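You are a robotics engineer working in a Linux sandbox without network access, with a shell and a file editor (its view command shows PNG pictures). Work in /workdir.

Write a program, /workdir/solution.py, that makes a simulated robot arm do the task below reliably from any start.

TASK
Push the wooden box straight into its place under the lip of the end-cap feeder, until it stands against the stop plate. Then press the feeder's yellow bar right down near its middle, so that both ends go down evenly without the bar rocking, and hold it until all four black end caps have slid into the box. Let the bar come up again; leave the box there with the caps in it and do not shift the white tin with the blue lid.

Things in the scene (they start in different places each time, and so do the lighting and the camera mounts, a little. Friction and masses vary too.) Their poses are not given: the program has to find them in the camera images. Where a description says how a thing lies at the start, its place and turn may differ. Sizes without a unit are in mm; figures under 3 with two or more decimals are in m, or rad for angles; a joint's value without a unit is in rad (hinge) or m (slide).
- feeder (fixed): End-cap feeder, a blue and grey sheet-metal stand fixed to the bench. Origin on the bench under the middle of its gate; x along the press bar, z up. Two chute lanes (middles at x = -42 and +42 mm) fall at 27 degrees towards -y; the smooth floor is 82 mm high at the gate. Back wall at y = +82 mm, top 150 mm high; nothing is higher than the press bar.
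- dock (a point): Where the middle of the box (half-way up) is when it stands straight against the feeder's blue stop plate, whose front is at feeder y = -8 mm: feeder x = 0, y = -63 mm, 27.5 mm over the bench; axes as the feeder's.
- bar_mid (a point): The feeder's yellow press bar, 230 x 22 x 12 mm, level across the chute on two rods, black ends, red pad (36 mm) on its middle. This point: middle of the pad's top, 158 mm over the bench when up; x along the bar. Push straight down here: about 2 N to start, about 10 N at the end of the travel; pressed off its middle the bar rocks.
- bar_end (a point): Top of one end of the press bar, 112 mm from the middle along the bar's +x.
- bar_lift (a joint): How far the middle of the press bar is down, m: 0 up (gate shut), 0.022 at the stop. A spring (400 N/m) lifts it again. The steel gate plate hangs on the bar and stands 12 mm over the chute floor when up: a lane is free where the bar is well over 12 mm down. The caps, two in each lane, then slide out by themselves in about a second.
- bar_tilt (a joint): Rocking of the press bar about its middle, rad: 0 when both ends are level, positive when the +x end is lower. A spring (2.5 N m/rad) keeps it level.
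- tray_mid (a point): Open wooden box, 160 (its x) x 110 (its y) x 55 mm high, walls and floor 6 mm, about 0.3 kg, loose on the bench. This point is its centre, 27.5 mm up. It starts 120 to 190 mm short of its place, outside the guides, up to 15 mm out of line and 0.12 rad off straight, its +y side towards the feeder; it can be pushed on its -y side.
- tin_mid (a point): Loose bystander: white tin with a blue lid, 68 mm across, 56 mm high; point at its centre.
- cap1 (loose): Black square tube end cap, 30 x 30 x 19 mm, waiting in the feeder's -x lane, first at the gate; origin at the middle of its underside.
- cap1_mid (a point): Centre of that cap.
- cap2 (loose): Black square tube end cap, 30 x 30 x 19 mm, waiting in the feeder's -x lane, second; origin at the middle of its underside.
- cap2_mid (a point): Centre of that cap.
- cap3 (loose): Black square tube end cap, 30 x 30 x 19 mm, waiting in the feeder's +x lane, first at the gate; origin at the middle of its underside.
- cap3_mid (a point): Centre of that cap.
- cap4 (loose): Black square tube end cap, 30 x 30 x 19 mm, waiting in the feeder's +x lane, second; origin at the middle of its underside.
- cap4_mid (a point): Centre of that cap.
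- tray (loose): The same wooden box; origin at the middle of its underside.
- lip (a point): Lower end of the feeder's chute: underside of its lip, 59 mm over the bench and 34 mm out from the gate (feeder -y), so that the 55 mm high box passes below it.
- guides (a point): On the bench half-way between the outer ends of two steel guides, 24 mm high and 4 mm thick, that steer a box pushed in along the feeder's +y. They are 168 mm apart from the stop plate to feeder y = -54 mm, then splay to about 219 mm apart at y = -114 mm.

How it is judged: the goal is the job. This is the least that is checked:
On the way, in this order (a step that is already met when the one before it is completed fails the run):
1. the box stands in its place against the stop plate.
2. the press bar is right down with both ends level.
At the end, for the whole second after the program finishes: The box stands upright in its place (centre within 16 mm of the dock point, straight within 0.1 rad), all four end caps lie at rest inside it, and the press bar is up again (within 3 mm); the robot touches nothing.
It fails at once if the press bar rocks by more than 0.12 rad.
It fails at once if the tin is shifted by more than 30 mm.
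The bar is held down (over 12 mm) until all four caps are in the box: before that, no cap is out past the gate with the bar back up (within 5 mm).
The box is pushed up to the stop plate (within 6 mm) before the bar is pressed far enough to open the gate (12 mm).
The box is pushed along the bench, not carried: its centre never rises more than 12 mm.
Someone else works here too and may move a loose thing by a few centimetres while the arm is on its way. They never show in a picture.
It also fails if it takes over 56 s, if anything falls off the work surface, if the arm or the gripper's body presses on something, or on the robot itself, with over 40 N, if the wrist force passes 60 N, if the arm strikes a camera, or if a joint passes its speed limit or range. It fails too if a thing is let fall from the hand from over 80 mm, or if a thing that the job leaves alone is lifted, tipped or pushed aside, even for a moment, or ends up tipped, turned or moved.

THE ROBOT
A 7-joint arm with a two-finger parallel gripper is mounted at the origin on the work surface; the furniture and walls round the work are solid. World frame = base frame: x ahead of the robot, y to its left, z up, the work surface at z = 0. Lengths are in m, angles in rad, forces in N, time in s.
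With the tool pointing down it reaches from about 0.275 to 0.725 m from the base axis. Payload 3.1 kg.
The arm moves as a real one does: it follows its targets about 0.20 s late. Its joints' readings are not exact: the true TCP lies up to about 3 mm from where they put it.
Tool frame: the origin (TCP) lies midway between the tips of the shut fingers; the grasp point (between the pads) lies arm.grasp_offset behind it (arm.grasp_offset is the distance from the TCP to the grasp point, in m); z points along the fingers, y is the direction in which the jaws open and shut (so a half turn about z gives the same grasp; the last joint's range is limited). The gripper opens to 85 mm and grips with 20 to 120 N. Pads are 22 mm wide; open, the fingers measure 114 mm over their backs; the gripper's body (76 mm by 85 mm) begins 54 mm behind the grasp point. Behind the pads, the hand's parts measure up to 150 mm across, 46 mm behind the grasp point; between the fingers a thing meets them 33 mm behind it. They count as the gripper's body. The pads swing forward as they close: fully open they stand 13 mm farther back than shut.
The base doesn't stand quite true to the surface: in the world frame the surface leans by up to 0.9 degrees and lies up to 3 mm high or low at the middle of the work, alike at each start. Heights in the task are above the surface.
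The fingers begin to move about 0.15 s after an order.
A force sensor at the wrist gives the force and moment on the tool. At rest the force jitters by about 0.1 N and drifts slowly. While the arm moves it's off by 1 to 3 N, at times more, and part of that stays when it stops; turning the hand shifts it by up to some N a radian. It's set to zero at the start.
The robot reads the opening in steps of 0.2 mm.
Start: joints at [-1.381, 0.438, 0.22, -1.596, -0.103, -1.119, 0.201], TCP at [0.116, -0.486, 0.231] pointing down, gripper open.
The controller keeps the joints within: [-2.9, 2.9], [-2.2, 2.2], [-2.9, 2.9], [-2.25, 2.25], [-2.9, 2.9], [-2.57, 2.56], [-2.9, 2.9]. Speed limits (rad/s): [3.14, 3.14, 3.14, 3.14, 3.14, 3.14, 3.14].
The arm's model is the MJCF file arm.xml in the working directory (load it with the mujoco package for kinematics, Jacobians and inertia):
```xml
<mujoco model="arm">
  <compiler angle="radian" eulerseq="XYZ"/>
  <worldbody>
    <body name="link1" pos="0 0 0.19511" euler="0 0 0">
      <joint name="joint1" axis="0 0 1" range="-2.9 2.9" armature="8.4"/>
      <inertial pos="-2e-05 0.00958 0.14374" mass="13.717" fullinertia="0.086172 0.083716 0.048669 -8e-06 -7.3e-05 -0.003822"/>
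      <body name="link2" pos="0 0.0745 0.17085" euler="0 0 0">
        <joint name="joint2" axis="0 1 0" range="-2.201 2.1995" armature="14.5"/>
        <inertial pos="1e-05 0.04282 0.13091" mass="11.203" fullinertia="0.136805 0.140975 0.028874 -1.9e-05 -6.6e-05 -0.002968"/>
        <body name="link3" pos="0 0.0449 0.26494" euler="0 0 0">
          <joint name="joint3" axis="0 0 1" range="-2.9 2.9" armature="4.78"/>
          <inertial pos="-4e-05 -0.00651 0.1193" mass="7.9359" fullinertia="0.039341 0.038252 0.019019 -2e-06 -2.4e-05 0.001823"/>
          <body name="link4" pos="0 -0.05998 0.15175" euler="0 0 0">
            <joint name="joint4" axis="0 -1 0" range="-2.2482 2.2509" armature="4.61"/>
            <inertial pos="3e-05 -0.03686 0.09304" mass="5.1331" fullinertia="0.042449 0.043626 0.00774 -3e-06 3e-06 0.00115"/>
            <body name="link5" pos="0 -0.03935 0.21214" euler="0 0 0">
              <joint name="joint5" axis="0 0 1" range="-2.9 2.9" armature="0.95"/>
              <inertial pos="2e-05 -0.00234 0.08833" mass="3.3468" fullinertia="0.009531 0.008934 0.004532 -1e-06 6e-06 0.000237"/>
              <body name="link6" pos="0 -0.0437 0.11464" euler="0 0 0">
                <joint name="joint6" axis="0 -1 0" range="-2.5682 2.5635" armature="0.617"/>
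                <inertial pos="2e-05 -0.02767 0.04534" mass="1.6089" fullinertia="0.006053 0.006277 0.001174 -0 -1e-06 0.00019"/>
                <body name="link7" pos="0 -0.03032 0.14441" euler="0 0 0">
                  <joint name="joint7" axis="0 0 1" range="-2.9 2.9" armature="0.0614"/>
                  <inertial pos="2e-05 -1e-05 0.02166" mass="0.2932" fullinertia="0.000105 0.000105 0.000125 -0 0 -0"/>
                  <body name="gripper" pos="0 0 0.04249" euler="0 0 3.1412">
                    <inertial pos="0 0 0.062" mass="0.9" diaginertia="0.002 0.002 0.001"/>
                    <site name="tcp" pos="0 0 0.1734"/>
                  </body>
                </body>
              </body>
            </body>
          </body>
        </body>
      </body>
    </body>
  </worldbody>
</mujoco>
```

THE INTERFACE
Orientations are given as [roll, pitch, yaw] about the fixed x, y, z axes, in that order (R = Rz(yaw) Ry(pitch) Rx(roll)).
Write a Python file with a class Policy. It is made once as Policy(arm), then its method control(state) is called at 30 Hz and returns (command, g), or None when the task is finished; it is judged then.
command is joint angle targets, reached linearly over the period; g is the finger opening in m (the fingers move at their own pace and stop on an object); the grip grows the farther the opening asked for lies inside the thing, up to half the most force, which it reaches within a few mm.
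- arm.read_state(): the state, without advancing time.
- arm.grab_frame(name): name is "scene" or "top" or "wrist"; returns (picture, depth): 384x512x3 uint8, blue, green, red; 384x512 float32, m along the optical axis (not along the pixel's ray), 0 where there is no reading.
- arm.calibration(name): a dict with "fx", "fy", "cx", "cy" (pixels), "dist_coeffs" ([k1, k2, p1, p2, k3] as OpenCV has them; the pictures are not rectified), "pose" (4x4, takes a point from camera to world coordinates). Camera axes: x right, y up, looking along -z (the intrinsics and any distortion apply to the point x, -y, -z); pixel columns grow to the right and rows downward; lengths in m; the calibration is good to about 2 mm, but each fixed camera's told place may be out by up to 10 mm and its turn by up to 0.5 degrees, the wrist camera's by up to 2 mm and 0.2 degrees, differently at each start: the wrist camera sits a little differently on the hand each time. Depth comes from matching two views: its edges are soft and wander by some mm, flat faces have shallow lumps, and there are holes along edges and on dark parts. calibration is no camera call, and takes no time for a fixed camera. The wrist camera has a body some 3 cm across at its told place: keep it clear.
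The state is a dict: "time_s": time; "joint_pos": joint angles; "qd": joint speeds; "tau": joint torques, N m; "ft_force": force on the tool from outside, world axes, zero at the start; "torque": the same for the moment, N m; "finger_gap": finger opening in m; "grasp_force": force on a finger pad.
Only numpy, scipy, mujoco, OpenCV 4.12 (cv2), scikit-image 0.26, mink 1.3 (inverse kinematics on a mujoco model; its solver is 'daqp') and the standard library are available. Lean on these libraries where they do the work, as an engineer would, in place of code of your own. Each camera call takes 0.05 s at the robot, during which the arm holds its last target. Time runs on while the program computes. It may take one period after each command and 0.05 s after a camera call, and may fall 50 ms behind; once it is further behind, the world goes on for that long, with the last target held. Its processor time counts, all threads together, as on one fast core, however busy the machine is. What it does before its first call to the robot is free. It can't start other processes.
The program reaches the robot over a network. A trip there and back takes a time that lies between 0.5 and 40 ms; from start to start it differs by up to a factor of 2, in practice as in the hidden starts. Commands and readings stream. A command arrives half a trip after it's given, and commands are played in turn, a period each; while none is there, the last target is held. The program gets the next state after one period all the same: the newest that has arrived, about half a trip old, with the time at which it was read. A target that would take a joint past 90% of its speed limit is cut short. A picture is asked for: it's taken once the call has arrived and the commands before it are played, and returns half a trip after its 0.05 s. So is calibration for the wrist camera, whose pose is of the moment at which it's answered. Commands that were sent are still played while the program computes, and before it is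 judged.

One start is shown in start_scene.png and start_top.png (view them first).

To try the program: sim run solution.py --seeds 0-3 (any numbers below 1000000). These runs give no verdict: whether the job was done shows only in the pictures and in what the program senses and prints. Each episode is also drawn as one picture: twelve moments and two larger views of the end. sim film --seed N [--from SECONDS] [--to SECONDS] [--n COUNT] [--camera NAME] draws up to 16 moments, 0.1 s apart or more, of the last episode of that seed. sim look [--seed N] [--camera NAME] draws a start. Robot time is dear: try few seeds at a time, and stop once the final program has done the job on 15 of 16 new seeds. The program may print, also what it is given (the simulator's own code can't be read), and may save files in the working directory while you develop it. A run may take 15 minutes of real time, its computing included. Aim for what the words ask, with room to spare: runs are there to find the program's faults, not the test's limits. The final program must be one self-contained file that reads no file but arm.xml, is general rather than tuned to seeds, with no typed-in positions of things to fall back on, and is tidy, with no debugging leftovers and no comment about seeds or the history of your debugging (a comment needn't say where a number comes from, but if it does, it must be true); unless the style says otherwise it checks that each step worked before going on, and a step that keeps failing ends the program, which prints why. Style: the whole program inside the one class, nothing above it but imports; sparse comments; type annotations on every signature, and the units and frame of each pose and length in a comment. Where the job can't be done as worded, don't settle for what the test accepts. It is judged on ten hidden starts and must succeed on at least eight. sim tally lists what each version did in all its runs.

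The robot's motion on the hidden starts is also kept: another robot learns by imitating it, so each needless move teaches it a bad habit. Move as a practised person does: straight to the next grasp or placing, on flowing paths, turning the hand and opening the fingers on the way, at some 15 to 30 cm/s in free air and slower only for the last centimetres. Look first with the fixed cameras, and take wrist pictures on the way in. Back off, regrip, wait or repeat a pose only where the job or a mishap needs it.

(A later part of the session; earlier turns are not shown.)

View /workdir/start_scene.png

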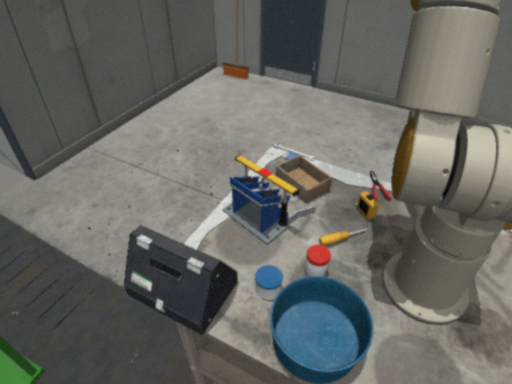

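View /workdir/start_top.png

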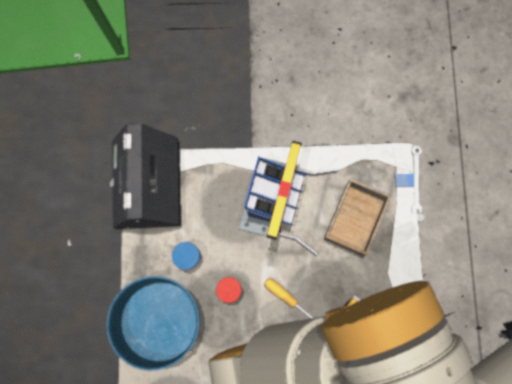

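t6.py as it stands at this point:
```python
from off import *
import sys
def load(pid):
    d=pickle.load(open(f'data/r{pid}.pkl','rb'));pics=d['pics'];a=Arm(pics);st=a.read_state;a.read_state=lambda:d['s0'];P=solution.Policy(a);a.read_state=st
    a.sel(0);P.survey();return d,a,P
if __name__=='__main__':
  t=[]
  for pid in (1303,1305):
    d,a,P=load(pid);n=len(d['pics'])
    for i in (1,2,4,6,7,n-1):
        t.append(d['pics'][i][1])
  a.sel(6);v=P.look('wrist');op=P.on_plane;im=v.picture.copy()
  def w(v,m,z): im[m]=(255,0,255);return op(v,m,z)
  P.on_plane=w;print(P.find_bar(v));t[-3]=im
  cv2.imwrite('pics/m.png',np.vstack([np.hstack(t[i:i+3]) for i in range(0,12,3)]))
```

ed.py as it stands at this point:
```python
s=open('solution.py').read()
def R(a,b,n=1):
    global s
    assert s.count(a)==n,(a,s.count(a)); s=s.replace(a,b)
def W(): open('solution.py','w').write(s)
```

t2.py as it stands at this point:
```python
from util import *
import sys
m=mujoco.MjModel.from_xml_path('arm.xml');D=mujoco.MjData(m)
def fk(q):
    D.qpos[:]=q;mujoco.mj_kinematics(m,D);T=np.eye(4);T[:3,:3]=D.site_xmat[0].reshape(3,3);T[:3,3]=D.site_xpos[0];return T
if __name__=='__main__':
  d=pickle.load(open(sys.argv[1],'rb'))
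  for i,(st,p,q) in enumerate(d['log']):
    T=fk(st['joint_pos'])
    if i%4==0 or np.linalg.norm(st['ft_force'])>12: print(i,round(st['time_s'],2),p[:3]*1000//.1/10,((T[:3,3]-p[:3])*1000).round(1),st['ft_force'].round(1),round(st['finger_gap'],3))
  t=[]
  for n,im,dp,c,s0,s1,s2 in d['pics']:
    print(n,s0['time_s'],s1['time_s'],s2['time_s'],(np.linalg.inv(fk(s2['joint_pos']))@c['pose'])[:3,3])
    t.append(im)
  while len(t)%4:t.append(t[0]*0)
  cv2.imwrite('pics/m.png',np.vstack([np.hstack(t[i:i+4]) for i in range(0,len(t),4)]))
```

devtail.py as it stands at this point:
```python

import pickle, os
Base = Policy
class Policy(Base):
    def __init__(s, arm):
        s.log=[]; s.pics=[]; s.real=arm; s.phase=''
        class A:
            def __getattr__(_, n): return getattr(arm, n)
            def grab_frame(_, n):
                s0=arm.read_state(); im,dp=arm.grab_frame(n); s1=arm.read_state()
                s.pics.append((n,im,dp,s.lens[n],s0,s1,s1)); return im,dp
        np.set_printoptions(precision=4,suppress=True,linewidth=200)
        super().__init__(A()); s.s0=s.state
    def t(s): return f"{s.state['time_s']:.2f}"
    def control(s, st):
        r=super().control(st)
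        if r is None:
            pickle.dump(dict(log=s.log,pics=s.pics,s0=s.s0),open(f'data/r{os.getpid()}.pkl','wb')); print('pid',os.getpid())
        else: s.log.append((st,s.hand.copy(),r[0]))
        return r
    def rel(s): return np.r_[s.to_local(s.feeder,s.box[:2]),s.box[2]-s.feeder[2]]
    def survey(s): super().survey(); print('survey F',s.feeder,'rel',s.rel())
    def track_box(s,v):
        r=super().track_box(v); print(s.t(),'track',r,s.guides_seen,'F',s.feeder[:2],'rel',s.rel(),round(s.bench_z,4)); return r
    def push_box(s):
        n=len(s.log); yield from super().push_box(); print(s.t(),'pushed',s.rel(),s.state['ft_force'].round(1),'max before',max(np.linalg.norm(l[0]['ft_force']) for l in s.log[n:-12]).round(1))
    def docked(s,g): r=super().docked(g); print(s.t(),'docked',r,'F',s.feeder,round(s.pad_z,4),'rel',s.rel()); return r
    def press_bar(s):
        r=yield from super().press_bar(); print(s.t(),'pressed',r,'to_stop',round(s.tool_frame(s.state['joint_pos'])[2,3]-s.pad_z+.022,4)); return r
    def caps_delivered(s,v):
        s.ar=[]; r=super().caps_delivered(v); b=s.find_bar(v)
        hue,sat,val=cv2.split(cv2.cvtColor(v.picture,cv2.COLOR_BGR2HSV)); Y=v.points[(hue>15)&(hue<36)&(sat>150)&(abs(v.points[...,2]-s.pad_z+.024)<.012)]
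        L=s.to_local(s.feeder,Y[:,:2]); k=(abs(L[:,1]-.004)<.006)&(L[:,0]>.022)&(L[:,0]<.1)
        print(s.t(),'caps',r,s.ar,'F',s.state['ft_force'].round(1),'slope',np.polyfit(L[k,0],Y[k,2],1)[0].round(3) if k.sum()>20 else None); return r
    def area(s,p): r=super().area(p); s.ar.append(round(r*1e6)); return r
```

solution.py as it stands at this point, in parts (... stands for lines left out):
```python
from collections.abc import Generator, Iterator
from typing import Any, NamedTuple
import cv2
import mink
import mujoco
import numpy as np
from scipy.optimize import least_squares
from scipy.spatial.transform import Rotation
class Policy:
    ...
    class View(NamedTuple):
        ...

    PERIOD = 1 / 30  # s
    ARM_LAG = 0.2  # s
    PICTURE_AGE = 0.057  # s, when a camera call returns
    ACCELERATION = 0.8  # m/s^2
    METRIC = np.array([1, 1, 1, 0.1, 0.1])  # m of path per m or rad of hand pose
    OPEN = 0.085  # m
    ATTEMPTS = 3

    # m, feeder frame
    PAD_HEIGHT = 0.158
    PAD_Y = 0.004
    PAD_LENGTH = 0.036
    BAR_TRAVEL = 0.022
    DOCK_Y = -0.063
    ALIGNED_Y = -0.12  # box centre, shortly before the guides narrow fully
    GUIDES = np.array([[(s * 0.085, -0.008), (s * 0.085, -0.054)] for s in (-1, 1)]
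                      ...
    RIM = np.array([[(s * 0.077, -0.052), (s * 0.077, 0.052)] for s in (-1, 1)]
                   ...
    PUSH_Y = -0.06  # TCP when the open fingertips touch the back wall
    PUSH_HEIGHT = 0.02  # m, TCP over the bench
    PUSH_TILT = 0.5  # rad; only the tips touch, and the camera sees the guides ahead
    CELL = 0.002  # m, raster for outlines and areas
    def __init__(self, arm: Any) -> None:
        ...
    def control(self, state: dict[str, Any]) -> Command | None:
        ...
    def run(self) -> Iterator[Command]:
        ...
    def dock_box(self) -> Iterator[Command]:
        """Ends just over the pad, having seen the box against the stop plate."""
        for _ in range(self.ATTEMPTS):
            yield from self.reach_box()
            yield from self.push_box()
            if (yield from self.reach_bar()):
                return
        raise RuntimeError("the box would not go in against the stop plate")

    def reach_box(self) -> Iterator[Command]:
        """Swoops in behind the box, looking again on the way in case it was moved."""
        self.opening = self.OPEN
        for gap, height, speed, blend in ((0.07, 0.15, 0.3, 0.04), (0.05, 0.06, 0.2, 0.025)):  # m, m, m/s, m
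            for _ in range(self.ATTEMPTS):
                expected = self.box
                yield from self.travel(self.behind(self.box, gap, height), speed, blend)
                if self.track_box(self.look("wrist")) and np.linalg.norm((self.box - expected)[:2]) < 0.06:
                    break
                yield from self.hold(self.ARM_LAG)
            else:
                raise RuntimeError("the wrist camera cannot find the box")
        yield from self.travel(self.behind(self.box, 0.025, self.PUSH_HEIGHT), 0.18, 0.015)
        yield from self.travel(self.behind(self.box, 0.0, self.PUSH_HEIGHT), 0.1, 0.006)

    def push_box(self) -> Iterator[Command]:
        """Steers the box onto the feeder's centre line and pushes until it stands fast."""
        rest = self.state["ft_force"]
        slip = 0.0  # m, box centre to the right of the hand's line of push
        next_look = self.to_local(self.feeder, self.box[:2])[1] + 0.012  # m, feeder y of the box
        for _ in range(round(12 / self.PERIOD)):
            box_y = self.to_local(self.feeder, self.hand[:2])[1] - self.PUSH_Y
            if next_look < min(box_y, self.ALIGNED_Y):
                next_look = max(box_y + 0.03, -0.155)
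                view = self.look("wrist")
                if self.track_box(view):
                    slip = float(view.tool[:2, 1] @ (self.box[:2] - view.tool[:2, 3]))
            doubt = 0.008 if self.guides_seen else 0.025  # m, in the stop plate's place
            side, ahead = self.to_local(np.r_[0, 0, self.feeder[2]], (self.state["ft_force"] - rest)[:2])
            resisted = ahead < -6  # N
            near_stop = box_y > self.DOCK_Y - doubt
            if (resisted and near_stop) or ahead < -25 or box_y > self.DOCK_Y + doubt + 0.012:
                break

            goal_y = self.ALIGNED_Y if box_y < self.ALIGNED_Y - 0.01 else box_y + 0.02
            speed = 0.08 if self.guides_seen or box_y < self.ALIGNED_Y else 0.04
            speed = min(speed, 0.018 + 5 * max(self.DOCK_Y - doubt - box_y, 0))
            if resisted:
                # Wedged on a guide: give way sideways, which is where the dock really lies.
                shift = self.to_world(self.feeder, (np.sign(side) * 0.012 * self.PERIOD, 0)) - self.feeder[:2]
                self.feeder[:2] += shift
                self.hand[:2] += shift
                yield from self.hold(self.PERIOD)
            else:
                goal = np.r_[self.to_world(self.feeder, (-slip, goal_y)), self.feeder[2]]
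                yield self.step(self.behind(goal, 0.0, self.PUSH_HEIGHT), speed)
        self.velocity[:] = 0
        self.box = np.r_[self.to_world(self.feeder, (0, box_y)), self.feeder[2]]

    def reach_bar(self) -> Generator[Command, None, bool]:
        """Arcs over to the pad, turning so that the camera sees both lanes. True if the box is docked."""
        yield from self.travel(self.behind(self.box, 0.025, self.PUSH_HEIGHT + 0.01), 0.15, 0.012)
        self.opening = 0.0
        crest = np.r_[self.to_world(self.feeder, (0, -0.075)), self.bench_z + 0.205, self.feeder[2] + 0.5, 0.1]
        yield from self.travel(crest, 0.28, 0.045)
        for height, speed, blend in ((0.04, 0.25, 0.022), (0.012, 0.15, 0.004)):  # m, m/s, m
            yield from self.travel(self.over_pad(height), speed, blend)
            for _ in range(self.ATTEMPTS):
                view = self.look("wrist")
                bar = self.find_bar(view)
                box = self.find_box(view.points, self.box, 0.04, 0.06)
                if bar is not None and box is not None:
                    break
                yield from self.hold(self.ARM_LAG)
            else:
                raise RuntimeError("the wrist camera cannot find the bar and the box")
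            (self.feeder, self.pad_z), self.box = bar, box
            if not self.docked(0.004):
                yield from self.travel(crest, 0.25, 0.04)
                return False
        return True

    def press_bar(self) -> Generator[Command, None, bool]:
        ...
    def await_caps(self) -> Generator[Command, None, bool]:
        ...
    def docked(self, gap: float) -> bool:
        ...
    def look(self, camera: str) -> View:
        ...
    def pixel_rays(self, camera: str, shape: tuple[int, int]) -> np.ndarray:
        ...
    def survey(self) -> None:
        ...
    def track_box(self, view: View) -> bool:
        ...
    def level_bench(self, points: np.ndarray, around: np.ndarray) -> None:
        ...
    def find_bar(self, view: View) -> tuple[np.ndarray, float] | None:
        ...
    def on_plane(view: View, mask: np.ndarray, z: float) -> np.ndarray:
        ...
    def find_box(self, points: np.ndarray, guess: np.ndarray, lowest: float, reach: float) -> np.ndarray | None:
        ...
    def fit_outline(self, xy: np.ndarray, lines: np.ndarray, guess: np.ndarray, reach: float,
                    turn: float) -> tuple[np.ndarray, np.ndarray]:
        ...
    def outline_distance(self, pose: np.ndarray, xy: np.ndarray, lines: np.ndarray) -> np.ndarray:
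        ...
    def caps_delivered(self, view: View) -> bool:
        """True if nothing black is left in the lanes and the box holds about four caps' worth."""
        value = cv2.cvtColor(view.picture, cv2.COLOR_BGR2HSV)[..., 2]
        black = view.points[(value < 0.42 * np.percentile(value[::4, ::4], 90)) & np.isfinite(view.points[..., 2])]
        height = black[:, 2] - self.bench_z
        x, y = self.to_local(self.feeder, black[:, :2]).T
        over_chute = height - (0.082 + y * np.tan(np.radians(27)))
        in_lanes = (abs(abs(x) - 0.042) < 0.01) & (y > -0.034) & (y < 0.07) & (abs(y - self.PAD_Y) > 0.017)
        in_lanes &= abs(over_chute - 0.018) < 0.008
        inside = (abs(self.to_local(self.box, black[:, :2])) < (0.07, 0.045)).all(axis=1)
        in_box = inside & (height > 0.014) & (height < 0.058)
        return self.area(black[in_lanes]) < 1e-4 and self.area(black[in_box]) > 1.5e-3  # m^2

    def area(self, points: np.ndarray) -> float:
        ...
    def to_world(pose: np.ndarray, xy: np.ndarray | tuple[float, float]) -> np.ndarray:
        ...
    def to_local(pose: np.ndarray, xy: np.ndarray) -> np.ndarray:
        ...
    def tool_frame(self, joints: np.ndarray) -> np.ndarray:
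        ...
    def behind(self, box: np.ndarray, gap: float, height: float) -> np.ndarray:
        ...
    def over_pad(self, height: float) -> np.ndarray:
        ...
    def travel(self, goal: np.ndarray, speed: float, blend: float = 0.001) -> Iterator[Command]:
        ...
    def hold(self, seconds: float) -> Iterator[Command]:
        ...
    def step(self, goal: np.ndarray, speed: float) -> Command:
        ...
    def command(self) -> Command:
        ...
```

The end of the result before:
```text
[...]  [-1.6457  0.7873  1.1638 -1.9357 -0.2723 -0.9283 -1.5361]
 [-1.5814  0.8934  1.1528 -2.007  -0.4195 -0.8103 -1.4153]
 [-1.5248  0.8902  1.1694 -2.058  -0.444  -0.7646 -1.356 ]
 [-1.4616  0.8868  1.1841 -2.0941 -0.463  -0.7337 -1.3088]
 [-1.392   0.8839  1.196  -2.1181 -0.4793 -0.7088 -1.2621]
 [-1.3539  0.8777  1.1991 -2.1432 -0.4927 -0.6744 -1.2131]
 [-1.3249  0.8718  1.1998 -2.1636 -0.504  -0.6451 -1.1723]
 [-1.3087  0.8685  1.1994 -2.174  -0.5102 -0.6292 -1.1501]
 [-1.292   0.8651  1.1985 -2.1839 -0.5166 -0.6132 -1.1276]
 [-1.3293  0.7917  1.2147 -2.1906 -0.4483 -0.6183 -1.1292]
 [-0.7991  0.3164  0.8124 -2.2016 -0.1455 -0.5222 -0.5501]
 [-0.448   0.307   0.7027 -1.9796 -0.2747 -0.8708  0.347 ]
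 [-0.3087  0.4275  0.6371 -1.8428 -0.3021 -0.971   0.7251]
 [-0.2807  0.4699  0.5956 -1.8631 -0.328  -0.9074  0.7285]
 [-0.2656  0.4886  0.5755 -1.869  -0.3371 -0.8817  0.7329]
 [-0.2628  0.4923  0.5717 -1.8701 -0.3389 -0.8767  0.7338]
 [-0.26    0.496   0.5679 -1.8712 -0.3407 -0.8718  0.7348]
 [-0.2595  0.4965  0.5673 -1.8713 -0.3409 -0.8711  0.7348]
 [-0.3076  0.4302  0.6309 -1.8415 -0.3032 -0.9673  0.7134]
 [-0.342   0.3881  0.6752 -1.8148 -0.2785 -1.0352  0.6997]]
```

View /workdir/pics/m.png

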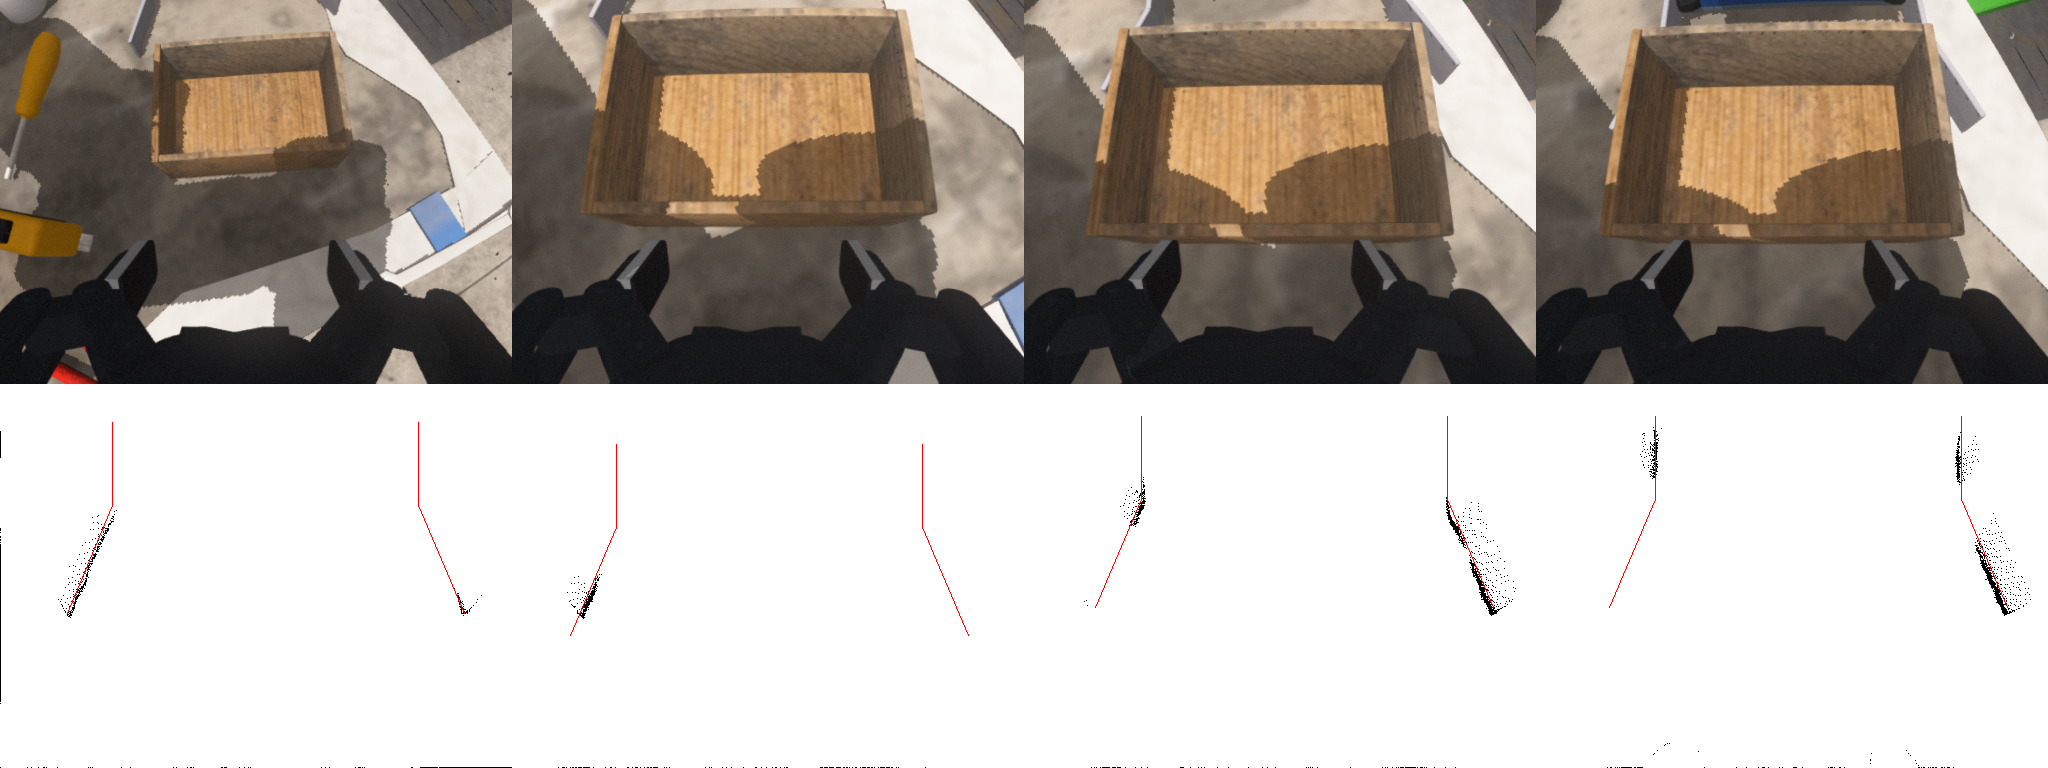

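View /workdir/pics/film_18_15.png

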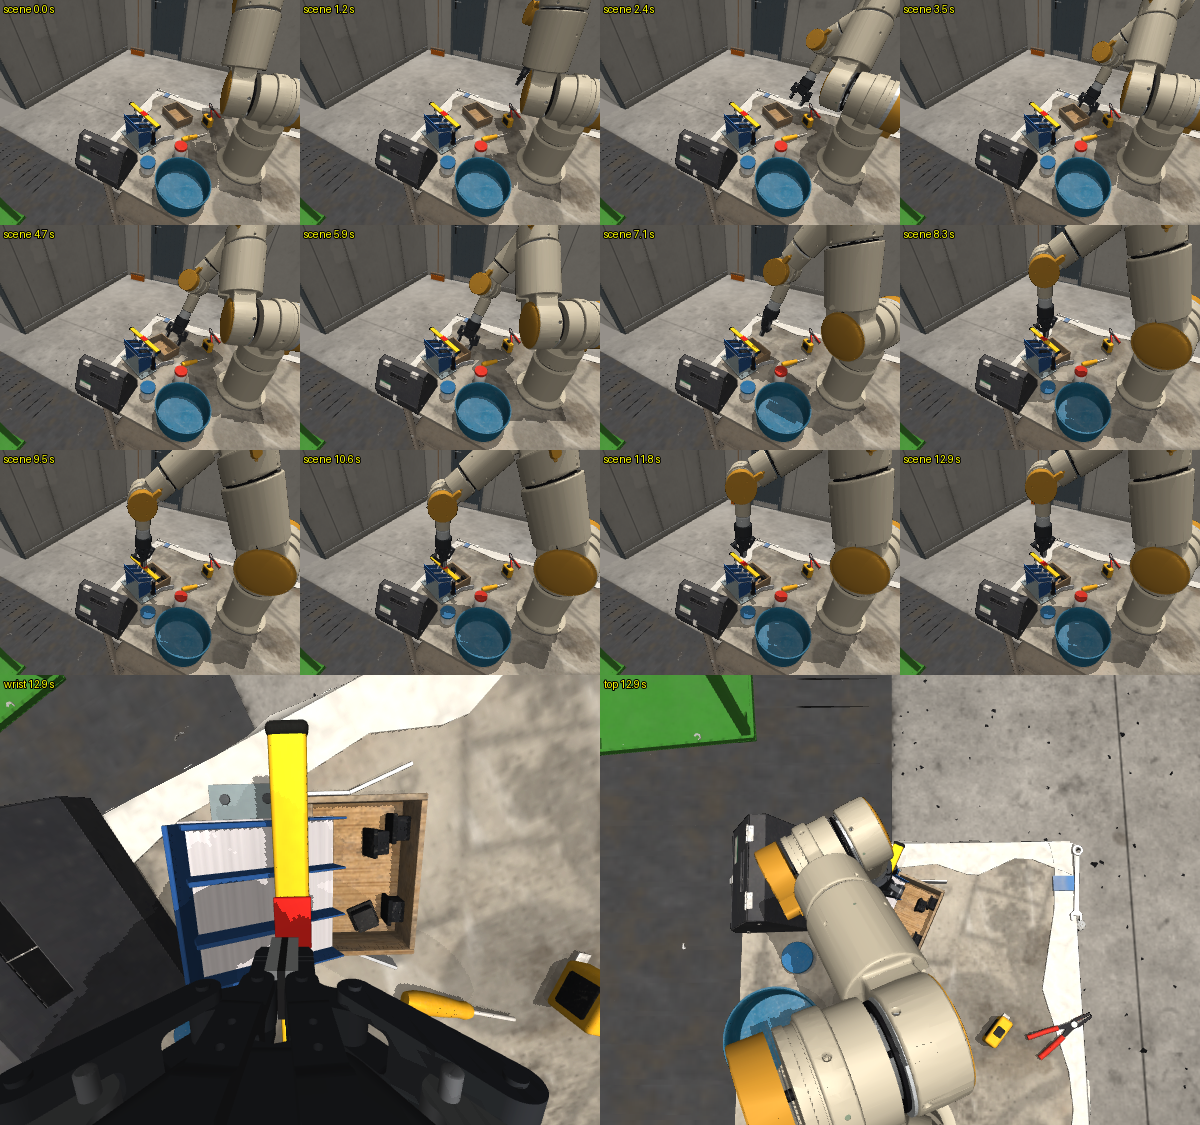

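```bash
cd /workdir; cat > kin.py <<'E'
from t6 import *
import mink, itertools
d=pickle.load(open('data/r1735.pkl','rb'))
def sim(F,rel,cost,tilt,q3=None):
    a=Arm(d['pics']);a.read_state=lambda:d['s0'];P=solution.Policy(a);P.PUSH_TILT=tilt
    if cost is not None: P.posture_task.set_cost(np.array(cost))
    if q3 is not None: q=d['s0']['joint_pos'].copy();q[2]=q3;P.posture_task.set_target(q)
    P.feeder=np.array(F);P.box=np.r_[P.to_world(P.feeder,rel[:2]),F[2]+rel[2]];P.pad_z=.16
    dock=np.r_[P.to_world(P.feeder,(0,-.06)),F[2]];crest=np.r_[P.to_world(P.feeder,(0,-.075)),.205,F[2]+.5,.1]
    Q=[];E=[]
    for g in [(P.behind(P.box,.07,.15),.3,.04),(P.behind(P.box,.05,.06),.2,.025),(P.behind(P.box,0,.02),.15,.006),(P.behind(dock,0,.02),.08,.002),(P.behind(dock,.025,.03),.15,.012),(crest,.28,.045),(P.over_pad(.04),.25,.02),(P.over_pad(-.022),.1,.002)]:
        for q,_ in P.travel(*g): Q.append(q);E.append(np.linalg.norm(P.tool_frame(q)[:3,3]-P.hand[:3]))
    return np.array(Q),max(E)
cases=[((x,y,t),r) for x in(.445,.52) for y in(-.08,.1) for t in(-.5,-.03) for r in((0,-.25,-.2),(0,-.18,0))]
if __name__=='__main__':
 for cost,tilt,q3 in [(None,.5,None),([0,0,1e-2,0,0,0,0],.5,None),([0,0,1e-2,0,0,0,0],.4,None),([0,0,1e-2,0,0,0,0],.5,0),([0,0,3e-3,6e-3,0,0,0],.5,None),([0,0,3e-3,6e-3,0,0,0],.4,None)]:
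  r=[sim(F,rel,cost,tilt,q3) for F,rel in cases];A=np.vstack([x[0] for x in r]);V=np.vstack([abs(np.diff(x[0],axis=0))*30 for x in r])
  print(cost,tilt,q3,'err',round(max(x[1] for x in r),4),'\n',A.min(0),'\n',A.max(0),'\n',V.max(0),'\n',np.array([x[0][:,3].min() for x in r]).round(2))
E
python kin.py
```

```text
None 0.5 None err 0.0003 
 [-1.9253  0.1312  0.1009 -2.2482 -0.5767 -1.7682 -2.2531] 
 [-0.0037  1.2022  1.2758 -0.807   0.7611 -0.2205  1.1445] 
 [2.0616 1.3099 2.305  1.5173 2.6879 1.3815 5.0775] 
 [-2.25 -2.25 -2.09 -2.09 -2.25 -2.25 -2.25 -2.25 -2.2  -2.2  -1.9  -1.9  -2.25 -2.25 -2.14 -2.14]
[0, 0, 0.01, 0, 0, 0, 0] 0.5 None err 0.024 
 [-1.4412  0.1813  0.1001 -2.2482 -0.1618 -2.1765 -2.4487] 
 [ 0.186   1.5775  0.3168  0.3485  0.9123 -0.321   0.9773] 
 [ 2.2098  9.4287  3.059  21.5928  2.7093 11.9163  5.1074] 
 [-2.08 -2.08 -1.9  -1.9  -2.25 -2.25 -2.03 -2.03 -1.89 -1.89 -1.69 -1.73 -2.1  -2.1  -1.87 -1.91]
[0, 0, 0.01, 0, 0, 0, 0] 0.4 None err 0.0001 
 [-1.384   0.1893  0.1387 -2.2482 -0.1577 -1.7681 -2.3072] 
 [ 0.186   1.266   0.2217 -0.355   0.7704 -0.3199  0.9773] 
 [1.5811 0.8854 0.9163 1.7759 2.0104 1.214  4.2033] 
 [-2.07 -2.07 -1.9  -1.9  -2.25 -2.25 -2.02 -2.02 -1.87 -1.87 -1.67 -1.71 -2.08 -2.08 -1.84 -1.88]
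[0, 0, 0.01, 0, 0, 0, 0] 0.5 0 err 0.019 
 [-1.2905  0.2458 -0.6168 -2.1997 -0.0495 -2.5682 -2.601 ] 
 [ 0.3476  2.1088  0.0072  1.9341  1.4102 -0.3605  1.0272] 
 [ 1.5339  7.788   1.9863 18.8542  2.9858  9.9593  5.505 ] 
 [-1.98 -1.98 -1.8  -1.8  -2.2  -2.2  -1.93 -1.93 -1.79 -1.79 -1.6  -1.64 -2.01 -2.01 -1.78 -1.82]
[0, 0, 0.003, 0.006, 0, 0, 0] 0.5 None err 0.0003 
 [-1.4925  0.3383 -0.4739 -2.0342 -0.719  -1.7928 -2.7459] 
 [ 0.5024  1.2416  1.4313 -0.9106  1.188  -0.5292  0.9241] 
 [1.8901 0.9569 1.6846 0.9694 2.0611 1.4239 4.4531] 
 [-1.87 -1.87 -1.77 -1.77 -2.03 -2.03 -1.84 -1.84 -1.75 -1.76 -1.66 -1.68 -1.92 -1.92 -1.76 -1.79]
[0, 0, 0.003, 0.006, 0, 0, 0] 0.4 None err 0.0002 
 [-1.4264  0.3461 -0.4558 -2.0055 -0.6388 -1.6535 -2.6513] 
 [ 0.4828  1.1399  1.2705 -1.0151  1.1248 -0.5458  0.9241] 
 [1.5421 0.7804 1.437  0.7798 1.7895 1.1452 3.9449] 
 [-1.86 -1.86 -1.77 -1.77 -2.01 -2.01 -1.83 -1.83 -1.74 -1.74 -1.64 -1.67 -1.91 -1.91 -1.75 -1.78]
```

```bash
cd /workdir; python - <<'E'
import ed; from ed import R,W
R("    METRIC =","    JOINT_SPEED = 2.0  # rad/s\n    METRIC =")
R("        self.posture_task = mink.PostureTask(model, cost=3e-3)\n","        self.posture_task = mink.PostureTask(model, cost=[0, 0, 3e-3, 5e-3, 0, 0, 1e-3])\n        self.limits = [mink.ConfigurationLimit(model, min_distance_from_limits=0.08)]\n")
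R("        self.opening = self.OPEN\n\n","        self.speed_cap = np.inf  # m/s along the path at which a joint reaches JOINT_SPEED\n        self.opening = self.OPEN\n\n")
R("speed = min(speed, np.sqrt","speed = min(speed, self.speed_cap, np.sqrt")
R('''        self.hand += self.velocity / self.METRIC * self.PERIOD
        return self.command()
''','''        self.hand += self.velocity / self.METRIC * self.PERIOD

        previous = self.commanded.q.copy()
        joints, opening = self.command()
        fastest = abs(joints - previous).max() / self.PERIOD
        self.speed_cap = max(np.linalg.norm(self.velocity) * self.JOINT_SPEED / max(fastest, 1e-6), 0.1)
        return joints, opening
''')
R('''            rates = mink.solve_ik(self.commanded, [self.hand_task, self.posture_task], self.PERIOD, "daqp", damping=1e-5)
''','''            rates = mink.solve_ik(self.commanded, [self.hand_task, self.posture_task], self.PERIOD, "daqp",
                                  damping=1e-5, limits=self.limits)
''')
R("if seen[2:].min() > 0.3:","if (seen[:2] + seen[2:]).min() > 0.25 and seen[2:].max() > 0.4:")
W()
E
python - <<'E'
from kin import *
for cost,tilt in [(None,.5),(None,.45),([0,0,2e-3,3e-3,0,0,1e-3],.45),([0,0,3e-3,4e-3,0,0,0],.45)]:
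  r=[sim(F,rel,cost,tilt) for F,rel in cases];A=np.vstack([x[0] for x in r]);V=np.vstack([abs(np.diff(x[0],axis=0))*30 for x in r])
  print(cost,tilt,'err',round(max(x[1] for x in r),4),'\n',A.min(0),'\n',A.max(0),'\n',V.max(0),np.mean([len(x[0]) for x in r]),r[0][0][0]-d['s0']['joint_pos'])
E
```

```text
None 0.5 err 0.0002 
 [-1.4754  0.2819 -0.2964 -2.1015 -0.6577 -1.778  -2.6254] 
 [ 0.405   1.2206  1.3412 -0.8669  1.0722 -0.443   0.9081] 
 [1.207  0.8835 1.5102 1.0293 1.2906 1.3586 2.2529] 216.6875 [ 0.0055 -0.0044 -0.0062 -0.0088  0.0013  0.0125 -0.0068]
None 0.45 err 0.0002 
 [-1.4342  0.2857 -0.2888 -2.0897 -0.6131 -1.7067 -2.5697] 
 [ 0.3923  1.1707  1.2567 -0.9217  1.0293 -0.4514  0.9085] 
 [1.1446 0.8068 1.3573 0.9472 1.1378 1.225  2.2123] 215.375 [ 0.0054 -0.0043 -0.0061 -0.0087  0.0013  0.0123 -0.0068]
[0, 0, 0.002, 0.003, 0, 0, 0.001] 0.45 err 0.0001 
 [-1.5072  0.2453 -0.2008 -2.1608 -0.6025 -1.7055 -2.3835] 
 [ 0.3767  1.1692  1.2338 -0.9071  0.8556 -0.3943  0.8872] 
 [1.3457 0.8558 1.2098 1.0322 1.0556 1.2235 2.2528] 213.8125 [ 0.0039 -0.0049 -0.004  -0.0095  0.0004  0.0124 -0.006 ]
[0, 0, 0.003, 0.004, 0, 0, 0] 0.45 err 0.0001 
 [-1.3864  0.2625 -0.2158 -2.1001 -0.4802 -1.6975 -2.5847] 
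 [ 0.3103  1.1505  1.0643 -0.8147  1.0358 -0.436   0.9254] 
 [1.0068 0.7802 1.2907 1.0953 1.099  1.1571 2.2023] 216.0625 [ 0.0043 -0.0047 -0.0046 -0.0093  0.0007  0.0124 -0.0062]
```

```bash
cd /workdir; python - <<'E'
import ed; from ed import R,W
R("[0, 0, 3e-3, 5e-3, 0, 0, 1e-3]","[0, 0, 3e-3, 4e-3, 0, 0, 0]")
R("ATTEMPTS = 3","ATTEMPTS = 4")
R("    GUIDES =","    MOUTH_Y = -0.169  # box centre as its front reaches the guides\n    GUIDES =")
R('''            yield from self.reach_box()
            yield from self.push_box()
            if (yield from self.reach_bar()):
                return
''','''            if not (yield from self.reach_box()):
                yield from self.shift_box(-self.to_local(self.feeder, self.box[:2])[0])
            elif (yield from self.push_box()) and (yield from self.reach_bar()):
                return
''')
R('''    def reach_box(self) -> Iterator[Command]:
        """Swoops in behind the box, looking again on the way in case it was moved."""
''','''    def reach_box(self) -> Generator[Command, None, bool]:
        """Swoops in behind the box, looking again on the way. False if it lies too far out of line to steer."""
''')
R('''                raise RuntimeError("the wrist camera cannot find the box")
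''','''                raise RuntimeError("the wrist camera cannot find the box")
        x, y = self.to_local(self.feeder, self.box[:2])
        if abs(x) > 0.024 + 0.35 * max(self.MOUTH_Y - y, 0):
            yield from self.travel(self.behind(self.box, 0.03, 0.11), 0.2, 0.02)
            return False
''')
R('''0.1, 0.006)

    def push_box(self) -> Iterator[Command]:
        """Steers the box onto the feeder's centre line and pushes until it stands fast."""
''','''0.1, 0.006)
        return True

    def shift_box(self, distance: float) -> Iterator[Command]:
        """Slides the box `distance` (m) along the feeder's x, with the backs of the open fingers inside it."""
        play = 0.012  # m, between finger and side wall
        start = np.r_[self.box[:2], self.bench_z + self.PUSH_HEIGHT, self.box[2] + np.pi / 2, 0]
        along = np.array([np.cos(self.feeder[2]), np.sin(self.feeder[2]), 0, 0, 0])
        up = np.array([0, 0, 0.08, 0, 0])  # m
        end = start + along * distance
        yield from self.travel(start + up, 0.2, 0.006)
        yield from self.travel(start, 0.12, 0.004)
        yield from self.travel(end + along * np.copysign(play, distance), 0.06)
        yield from self.travel(end + up / 8, 0.1, 0.006)
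        yield from self.travel(end + up * 1.4, 0.2, 0.02)
        self.box = np.r_[end[:2], self.box[2]]

    def push_box(self) -> Generator[Command, None, bool]:
        """Steers the box onto the feeder's centre line and pushes it home. True if the stop plate was felt."""
''')
a=ed.s.index("        next_look = self.to_local");b=ed.s.index("            goal_y =")
ed.s=ed.s[:a]+'''        next_look = self.to_local(self.feeder, self.box[:2])[1] + 0.012  # m, feeder y of the box
        seated = False
        for _ in range(round(8 / self.PERIOD)):
            box_y = self.to_local(self.feeder, self.hand[:2])[1] - self.PUSH_Y
            if next_look < box_y < self.ALIGNED_Y + 0.005:
                next_look = max(box_y + 0.03, -0.155)
                view = self.look("wrist")
                if self.track_box(view):
                    slip = float(view.tool[:2, 1] @ (self.box[:2] - view.tool[:2, 3]))
            side, ahead = self.to_local(np.r_[0, 0, self.feeder[2]], (self.state["ft_force"] - rest)[:2])
            resisted = ahead < -6  # N
            doubt = 0.008 if self.guides_seen else 0.025  # m, in the stop plate's place
            seated = resisted and box_y > self.DOCK_Y - doubt
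            if seated or ahead < -25 or abs(slip) > 0.02 or box_y > self.DOCK_Y + doubt + 0.015:
                break

'''+ed.s[b:]
R('''        self.box = np.r_[self.to_world(self.feeder, (0, box_y)), self.feeder[2]]
''','''        pushing = np.r_[self.hand[:2], self.hand[3] - np.pi / 2]
        self.box = np.r_[self.to_world(pushing, (slip, -self.PUSH_Y)), pushing[2]]
        yield from self.travel(self.behind(pushing, 0.025 + self.PUSH_Y, self.PUSH_HEIGHT + 0.01), 0.15, 0.012)
        return seated
''')
R('''self.behind(pushing, 0.025 + self.PUSH_Y, self''','''self.behind(self.box, 0.025, self''')
R('''        yield from self.travel(self.behind(self.box, 0.025, self.PUSH_HEIGHT + 0.01), 0.15, 0.012)
        self.opening = 0.0''','''        self.opening = 0.0''')
R("self.area(black[in_lanes]) < 1e-4","self.area(black[in_lanes]) < 1.8e-4")
W()
s=open('devtail.py').read()
s=s.replace("n=len(s.log); yield from super().push_box(); print(s.t(),'pushed',","n=len(s.log); r=yield from super().push_box(); print(s.t(),'pushed',r,").replace("for l in s.log[n:-12]).round(1))","for l in s.log[n:max(n+1,len(s.log)-20)]).round(1)); return r")
open('devtail.py','w').write(s)
E
cat > distail.py <<'E'

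Dev = Policy
class Policy(Dev):
    def dock_box(s):
        if not hasattr(s,'done'):
            s.done=1
            yield from s.travel(s.behind(s.box,.07,.15),.3,.01); yield from s.hold(.2); s.track_box(s.look('wrist'))
            x,y=s.rel()[:2]; old=s.box.copy(); want=np.sign(x)*.048
            yield from s.shift_box(want-x); print('displaced to',want)
            s.box=old; s.guides_seen=False
            yield from s.travel(s.behind(old,.16,.22),.3,.01)
        yield from super().dock_box()
E
cat solution.py devtail.py > dev.py; cat dev.py distail.py > dis.py; sim run dis.py --seeds 13-16
```

```text
seed 13: ran (23.02 s)
  peaks (forces smoothed over 0.04 s; joint_speed as a share of its limit): {'wrist_N': 21.47, 'joint_speed': 0.64}
  printed:
    survey F [ 0.4874 -0.0134 -0.4219] rel [ 0.0129 -0.1904 -0.1794]
    1.93 track True True F [ 0.4801 -0.0203] rel [ 0.0114 -0.1933 -0.1801] 0.0013
    displaced to 0.048
    6.93 track True True F [ 0.4789 -0.0209] rel [ 0.0378 -0.1951 -0.1644] 0.0006
    7.57 track True True F [ 0.4802 -0.0204] rel [ 0.0371 -0.1957 -0.1636] 0.002
    11.67 track True True F [ 0.4827 -0.0193] rel [ 0.0073 -0.1961 -0.162 ] 0.0012
    12.27 track True True F [ 0.4805 -0.0205] rel [ 0.0067 -0.1947 -0.1647] 0.0013
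    13.20 track True True F [ 0.48   -0.0211] rel [ 0.0076 -0.1927 -0.1617] 0.0016
    13.67 track True True F [ 0.4812 -0.019 ] rel [ 0.0039 -0.1705 -0.0953] 0.0018
    14.17 track True True F [ 0.4812 -0.019 ] rel [ 0.0009 -0.1367 -0.0283] 0.0017
    15.93 pushed True [ 0.     -0.0564 -0.0003] [-0.6 -8.2 -1.2] max before 2.3
    17.52 docked True F [ 0.4791 -0.0234 -0.3993] 0.1615 rel [ 0.0022 -0.0631 -0.0086]
    17.88 docked True F [ 0.4805 -0.0226 -0.4143] 0.1625 rel [ 0.0022 -0.0633  0.0033]
    20.34 pressed True to_stop -0.0032
    20.74 caps True [28, 2776] F [-3.9  3.9 20.5] slope 0.003
    21.67 docked True F [ 0.4805 -0.0226 -0.4143] 0.1625 rel [ 0.0017 -0.0646 -0.006 ]
    Done: box in its place, caps in it, bar up.
    pid 1916
seed 14: ran (18.58 s)
  peaks (forces smoothed over 0.04 s; joint_speed as a share of its limit): {'wrist_N': 20.89, 'joint_speed': 0.64}
  printed:
    survey F [ 0.4985  0.0304 -0.2732] rel [-0.0086 -0.2185 -0.1624]
    2.00 track True True F [0.4981 0.0171] rel [-0.0086 -0.2199 -0.1573] -0.0014
    displaced to -0.048
    6.99 track True True F [0.4966 0.0158] rel [-0.0418 -0.2197 -0.1609] -0.0001
    7.58 track True True F [0.4975 0.0166] rel [-0.0413 -0.2192 -0.1574] 0.0002
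    8.54 track True True F [0.4975 0.0166] rel [-0.0406 -0.218  -0.1528] -0.0005
    9.33 track True True F [0.5005 0.0173] rel [-0.0264 -0.174  -0.0763] 0.0
    9.86 track True True F [0.5016 0.0191] rel [-0.0102 -0.1448 -0.0241] 0.0003
    11.78 pushed True [-0.0001 -0.0556 -0.0003] [-2.4 -9.4 -1.9] max before 2.5
    13.32 docked True F [ 0.4994  0.0147 -0.2627] 0.1604 rel [ 0.0027 -0.0634  0.0002]
    13.64 docked True F [ 0.5006  0.0157 -0.276 ] 0.1612 rel [ 0.0026 -0.0636  0.004 ]
    15.90 pressed True to_stop -0.002
    16.30 caps True [40, 2932] F [-1.   3.9 20.5] slope 0.006
    17.23 docked True F [ 0.5006  0.0157 -0.276 ] 0.1612 rel [ 0.0023 -0.0638  0.0025]
    Done: box in its place, caps in it, bar up.
    pid 1918
seed 15: ran (19.12 s, 0.06 s of it while the program computed)
  peaks (forces smoothed over 0.04 s; joint_speed as a share of its limit): {'wrist_N': 18.76, 'joint_speed': 0.65}
  printed:
    survey F [ 0.4834  0.0587 -0.419 ] rel [ 0.0023 -0.2436 -0.1632]
    1.98 track True True F [0.4802 0.0542] rel [ 0.0022 -0.245  -0.15  ] -0.0019
    displaced to 0.048
    7.14 track True True F [0.48   0.0538] rel [ 0.0332 -0.2468 -0.1311] -0.0028
    7.78 track True True F [0.48   0.0538] rel [ 0.0334 -0.2468 -0.1311] 0.0001
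    8.70 track True True F [0.48   0.0538] rel [ 0.0345 -0.2457 -0.1307] 0.0001
    9.76 track True True F [0.4827 0.0545] rel [ 0.0155 -0.1762 -0.0535] 0.0014
    10.25 track True True F [0.4829 0.0545] rel [ 0.006  -0.1426 -0.0236] 0.0002
    12.11 pushed True [ 0.0001 -0.0561 -0.0002] [ -4.2 -10.7   2.8] max before 2.9
    13.81 docked True F [ 0.4858  0.0543 -0.4209] 0.1604 rel [ 0.0023 -0.0653  0.008 ]
    14.14 docked True F [ 0.4863  0.0528 -0.4234] 0.1611 rel [ 0.0024 -0.0645  0.0124]
    16.43 pressed True to_stop -0.0023
    16.83 caps True [28, 2708] F [-1.7  2.8 19. ] slope -0.0
    17.76 docked True F [ 0.4863  0.0528 -0.4234] 0.1611 rel [ 0.0024 -0.066   0.0075]
    Done: box in its place, caps in it, bar up.
    pid 1917
seed 16: ran (23.34 s, 0.05 s of it while the program computed)
  peaks (forces smoothed over 0.04 s; joint_speed as a share of its limit): {'wrist_N': 20.97, 'joint_speed': 0.64}
  printed:
    survey F [ 0.4805 -0.0447 -0.1195] rel [-0.0089 -0.1858 -0.027 ]
    2.11 track True True F [ 0.4875 -0.0417] rel [-0.0101 -0.1882 -0.014 ] 0.0025
    displaced to -0.048
    7.17 track True True F [ 0.4885 -0.0423] rel [-0.0432 -0.1902 -0.0299] 0.0033
    7.77 track True True F [ 0.4883 -0.0422] rel [-0.0432 -0.1885 -0.0275] 0.003
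    11.93 track True True F [ 0.4898 -0.0386] rel [-0.0109 -0.1916 -0.0241] 0.0029
    12.52 track True True F [ 0.4884 -0.0422] rel [-0.0112 -0.1898 -0.0279] 0.0036
    13.44 track True True F [ 0.4889 -0.0418] rel [-0.0112 -0.1886 -0.0235] 0.0022
    13.91 track True True F [ 0.4893 -0.0402] rel [-0.008  -0.1675 -0.0222] 0.0022
    16.23 pushed True [-0.     -0.053  -0.0001] [-0.6 -9.7 -0.5] max before 1.9
    17.67 docked True F [ 0.4882 -0.0408 -0.1095] 0.1623 rel [-0.0007 -0.0637 -0.0001]
    18.07 docked True F [ 0.4893 -0.0404 -0.1128] 0.1634 rel [-0.0007 -0.0634  0.0022]
    20.66 pressed True to_stop -0.0038
    21.06 caps True [88, 3136] F [-4.   3.2 20.3] slope 0.001
    21.98 docked True F [ 0.4893 -0.0404 -0.1128] 0.1634 rel [-0.0002 -0.0694 -0.0034]
    Done: box in its place, caps in it, bar up.
    pid 1919
seed 13 drawn, picture: /workdir/pics/film_22_13.png
seed 14 drawn, picture: /workdir/pics/film_22_14.png
seed 15 drawn, picture: /workdir/pics/film_22_15.png
seed 16 drawn, picture: /workdir/pics/film_22_16.png
4 run
```

```bash
cd /workdir; python - <<'E'
import ed; from ed import R,W
R("play = 0.012","play = 0.02")
R("self.behind(self.box, 0.025, self.PUSH_HEIGHT + 0.01), 0.15, 0.012","self.behind(self.box, 0.03, self.PUSH_HEIGHT), 0.15, 0.014")
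W()
E
cat > wedtail.py <<'E'

Dev = Policy
class Policy(Dev):
    def track_box(s,v):
        r=super().track_box(v)
        if s.guides_seen and not hasattr(s,'F'):
            s.F=np.r_[s.to_world(s.feeder,(.012*np.sign(s.rel()[0]),0)),s.feeder[2]]; s.feeder=s.F; s.fake=True
        if getattr(s,'fake',0): s.feeder=s.F; s.guides_seen=False
        return r
    def reach_bar(s):
        s.fake=False
        return (yield from super().reach_bar())
    def docked(s,g): return super().docked(g) and g<.01
E
cat solution.py devtail.py > dev.py; cat dev.py wedtail.py > dis.py; sim run dis.py --seeds 13-14 | tee out.txt
cat > t11.py <<'E'
from t6 import *
from t2 import fk
d,a,P=load(sys.argv[1]);L=d['log'];T=np.array([fk(l[0]['joint_pos']) for l in L]);t=np.array([l[0]['time_s'] for l in L])
F=P.feeder
for i in range(3,min(len(L),int(sys.argv[2])),3): print(round(t[i],2),(P.to_local(F,T[i,:2,3])*1e3).round(),round(T[i,2,3]*1e3),'v',round(np.linalg.norm(T[i,:3,3]-T[i-3,:3,3])/(t[i]-t[i-3])*100,1),L[i][0]['ft_force'].round(1))
E
python t11.py $(grep pid out.txt | head -1 | awk '{print $2}') 360
```

```text
seed 13: ran (20.42 s, 0.11 s of it while the program computed)
  peaks (forces smoothed over 0.04 s; joint_speed as a share of its limit): {'wrist_N': 23.08, 'joint_speed': 0.65}
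  printed:
    survey F [ 0.4874 -0.0134 -0.4219] rel [ 0.0129 -0.1904 -0.1794]
    1.56 track True False F [ 0.4874 -0.0134] rel [ 0.0057 -0.2018 -0.181 ] 0.0004
    2.16 track True True F [ 0.4798 -0.0206] rel [ 0.0113 -0.1923 -0.1773] 0.0011
    3.09 track True True F [ 0.4801 -0.021 ] rel [ 0.0116 -0.1906 -0.1778] 0.0017
    3.56 track True True F [ 0.481  -0.0202] rel [ 0.01   -0.1676 -0.102 ] 0.002
    4.03 track True True F [ 0.4801 -0.0212] rel [ 0.0112 -0.1354 -0.029 ] 0.002
    7.56 pushed True [-0.     -0.054  -0.0004] [ -1.4 -10.    3.6] max before 23.4
    9.19 docked True F [ 0.4799 -0.0224 -0.4107] 0.1615 rel [ 0.0046 -0.0624  0.0005]
    9.56 docked True F [ 0.4805 -0.0223 -0.4182] 0.1619 rel [ 0.0045 -0.0626  0.0078]
    11.86 pressed True to_stop -0.0026
    12.26 caps True [32, 2660] F [-3.8  3.4 19.8] slope 0.002
    13.18 docked True F [ 0.4805 -0.0223 -0.4182] 0.1619 rel [ 0.0051 -0.0648  0.0043]
    14.61 track True True F [ 0.4846 -0.0208] rel [-0.0003 -0.0675 -0.0034] 0.0019
    15.17 track True True F [ 0.4843 -0.0198] rel [ 0.0002 -0.0693  0.0033] 0.0016
    16.99 pushed True [ 0.0001 -0.056   0.0013] [ -2.7 -11.7  11.4] max before 1.5
    18.62 docked True F [ 0.4791 -0.0236 -0.4006] 0.1614 rel [ 0.0061 -0.0627 -0.01  ]
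    19.02 docked True F [ 0.4806 -0.0227 -0.4118] 0.1626 rel [ 0.0052 -0.0624  0.0024]
    Done: box in its place, caps in it, bar up.
    pid 2002
seed 14: ran (19.98 s, 0.06 s of it while the program computed)
  peaks (forces smoothed over 0.04 s; joint_speed as a share of its limit): {'wrist_N': 20.31, 'joint_speed': 0.65}
  printed:
    survey F [ 0.4985  0.0304 -0.2732] rel [-0.0086 -0.2185 -0.1624]
    1.66 track True False F [0.4985 0.0304] rel [-0.0068 -0.2333 -0.1639] -0.0015
    2.22 track True True F [0.4981 0.0174] rel [-0.0086 -0.2198 -0.1549] 0.0006
    3.14 track True False F [0.4865 0.0206] rel [ 0.005  -0.2191 -0.1508] -0.0001
    3.87 track True True F [0.5008 0.0186] rel [-0.0123 -0.1748 -0.0745] 0.0004
    4.33 track True True F [0.5018 0.0193] rel [-0.014  -0.1443 -0.0227] -0.0003
    7.28 pushed True [ 0.     -0.054  -0.0003] [ 0.6 -9.8  3.8] max before 4.2
    8.88 docked True F [ 0.4993  0.0149 -0.2643] 0.1605 rel [-0.0008 -0.0629 -0.0011]
    9.24 docked True F [ 0.5003  0.0158 -0.2716] 0.1613 rel [-0.001  -0.063  -0.0036]
    11.53 pressed True to_stop -0.0021
    11.93 caps True [36, 2900] F [-1.4  3.3 19.7] slope 0.005
    12.86 docked True F [ 0.5003  0.0158 -0.2716] 0.1613 rel [-0.001  -0.0633 -0.0047]
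    14.25 track True False F [0.5003 0.0158] rel [-0.0028 -0.0642 -0.016 ] -0.0001
    14.81 track True True F [0.5028 0.0181] rel [-0.005  -0.0679 -0.0047] -0.0004
    16.63 pushed True [-0.0022 -0.055  -0.0022] [ -3.4 -11.    9.2] max before 1.4
    18.23 docked True F [ 0.4995  0.0146 -0.26  ] 0.1603 rel [-0.0006 -0.0624 -0.005 ]
    18.62 docked True F [ 0.501   0.0159 -0.2722] 0.1615 rel [-0.0006 -0.0627 -0.0017]
    Done: box in its place, caps in it, bar up.
    pid 2001
seed 13 drawn, picture: /workdir/pics/film_24_13.png
seed 14 drawn, picture: /workdir/pics/film_24_14.png
2 run
Traceback (most recent call last):
  File "/workdir/t11.py", line 1, in <module>
    from t6 import *
  File "/workdir/t6.py", line 1, in <module>
    from off import *
  File "/workdir/off.py", line 1, in <module>
    from util import *
  File "/workdir/util.py", line 1, in <module>
    import numpy as np, cv2, pickle, glob, mujoco
  File "/workdir/dis.py", line 5, in <module>
    import mink
```

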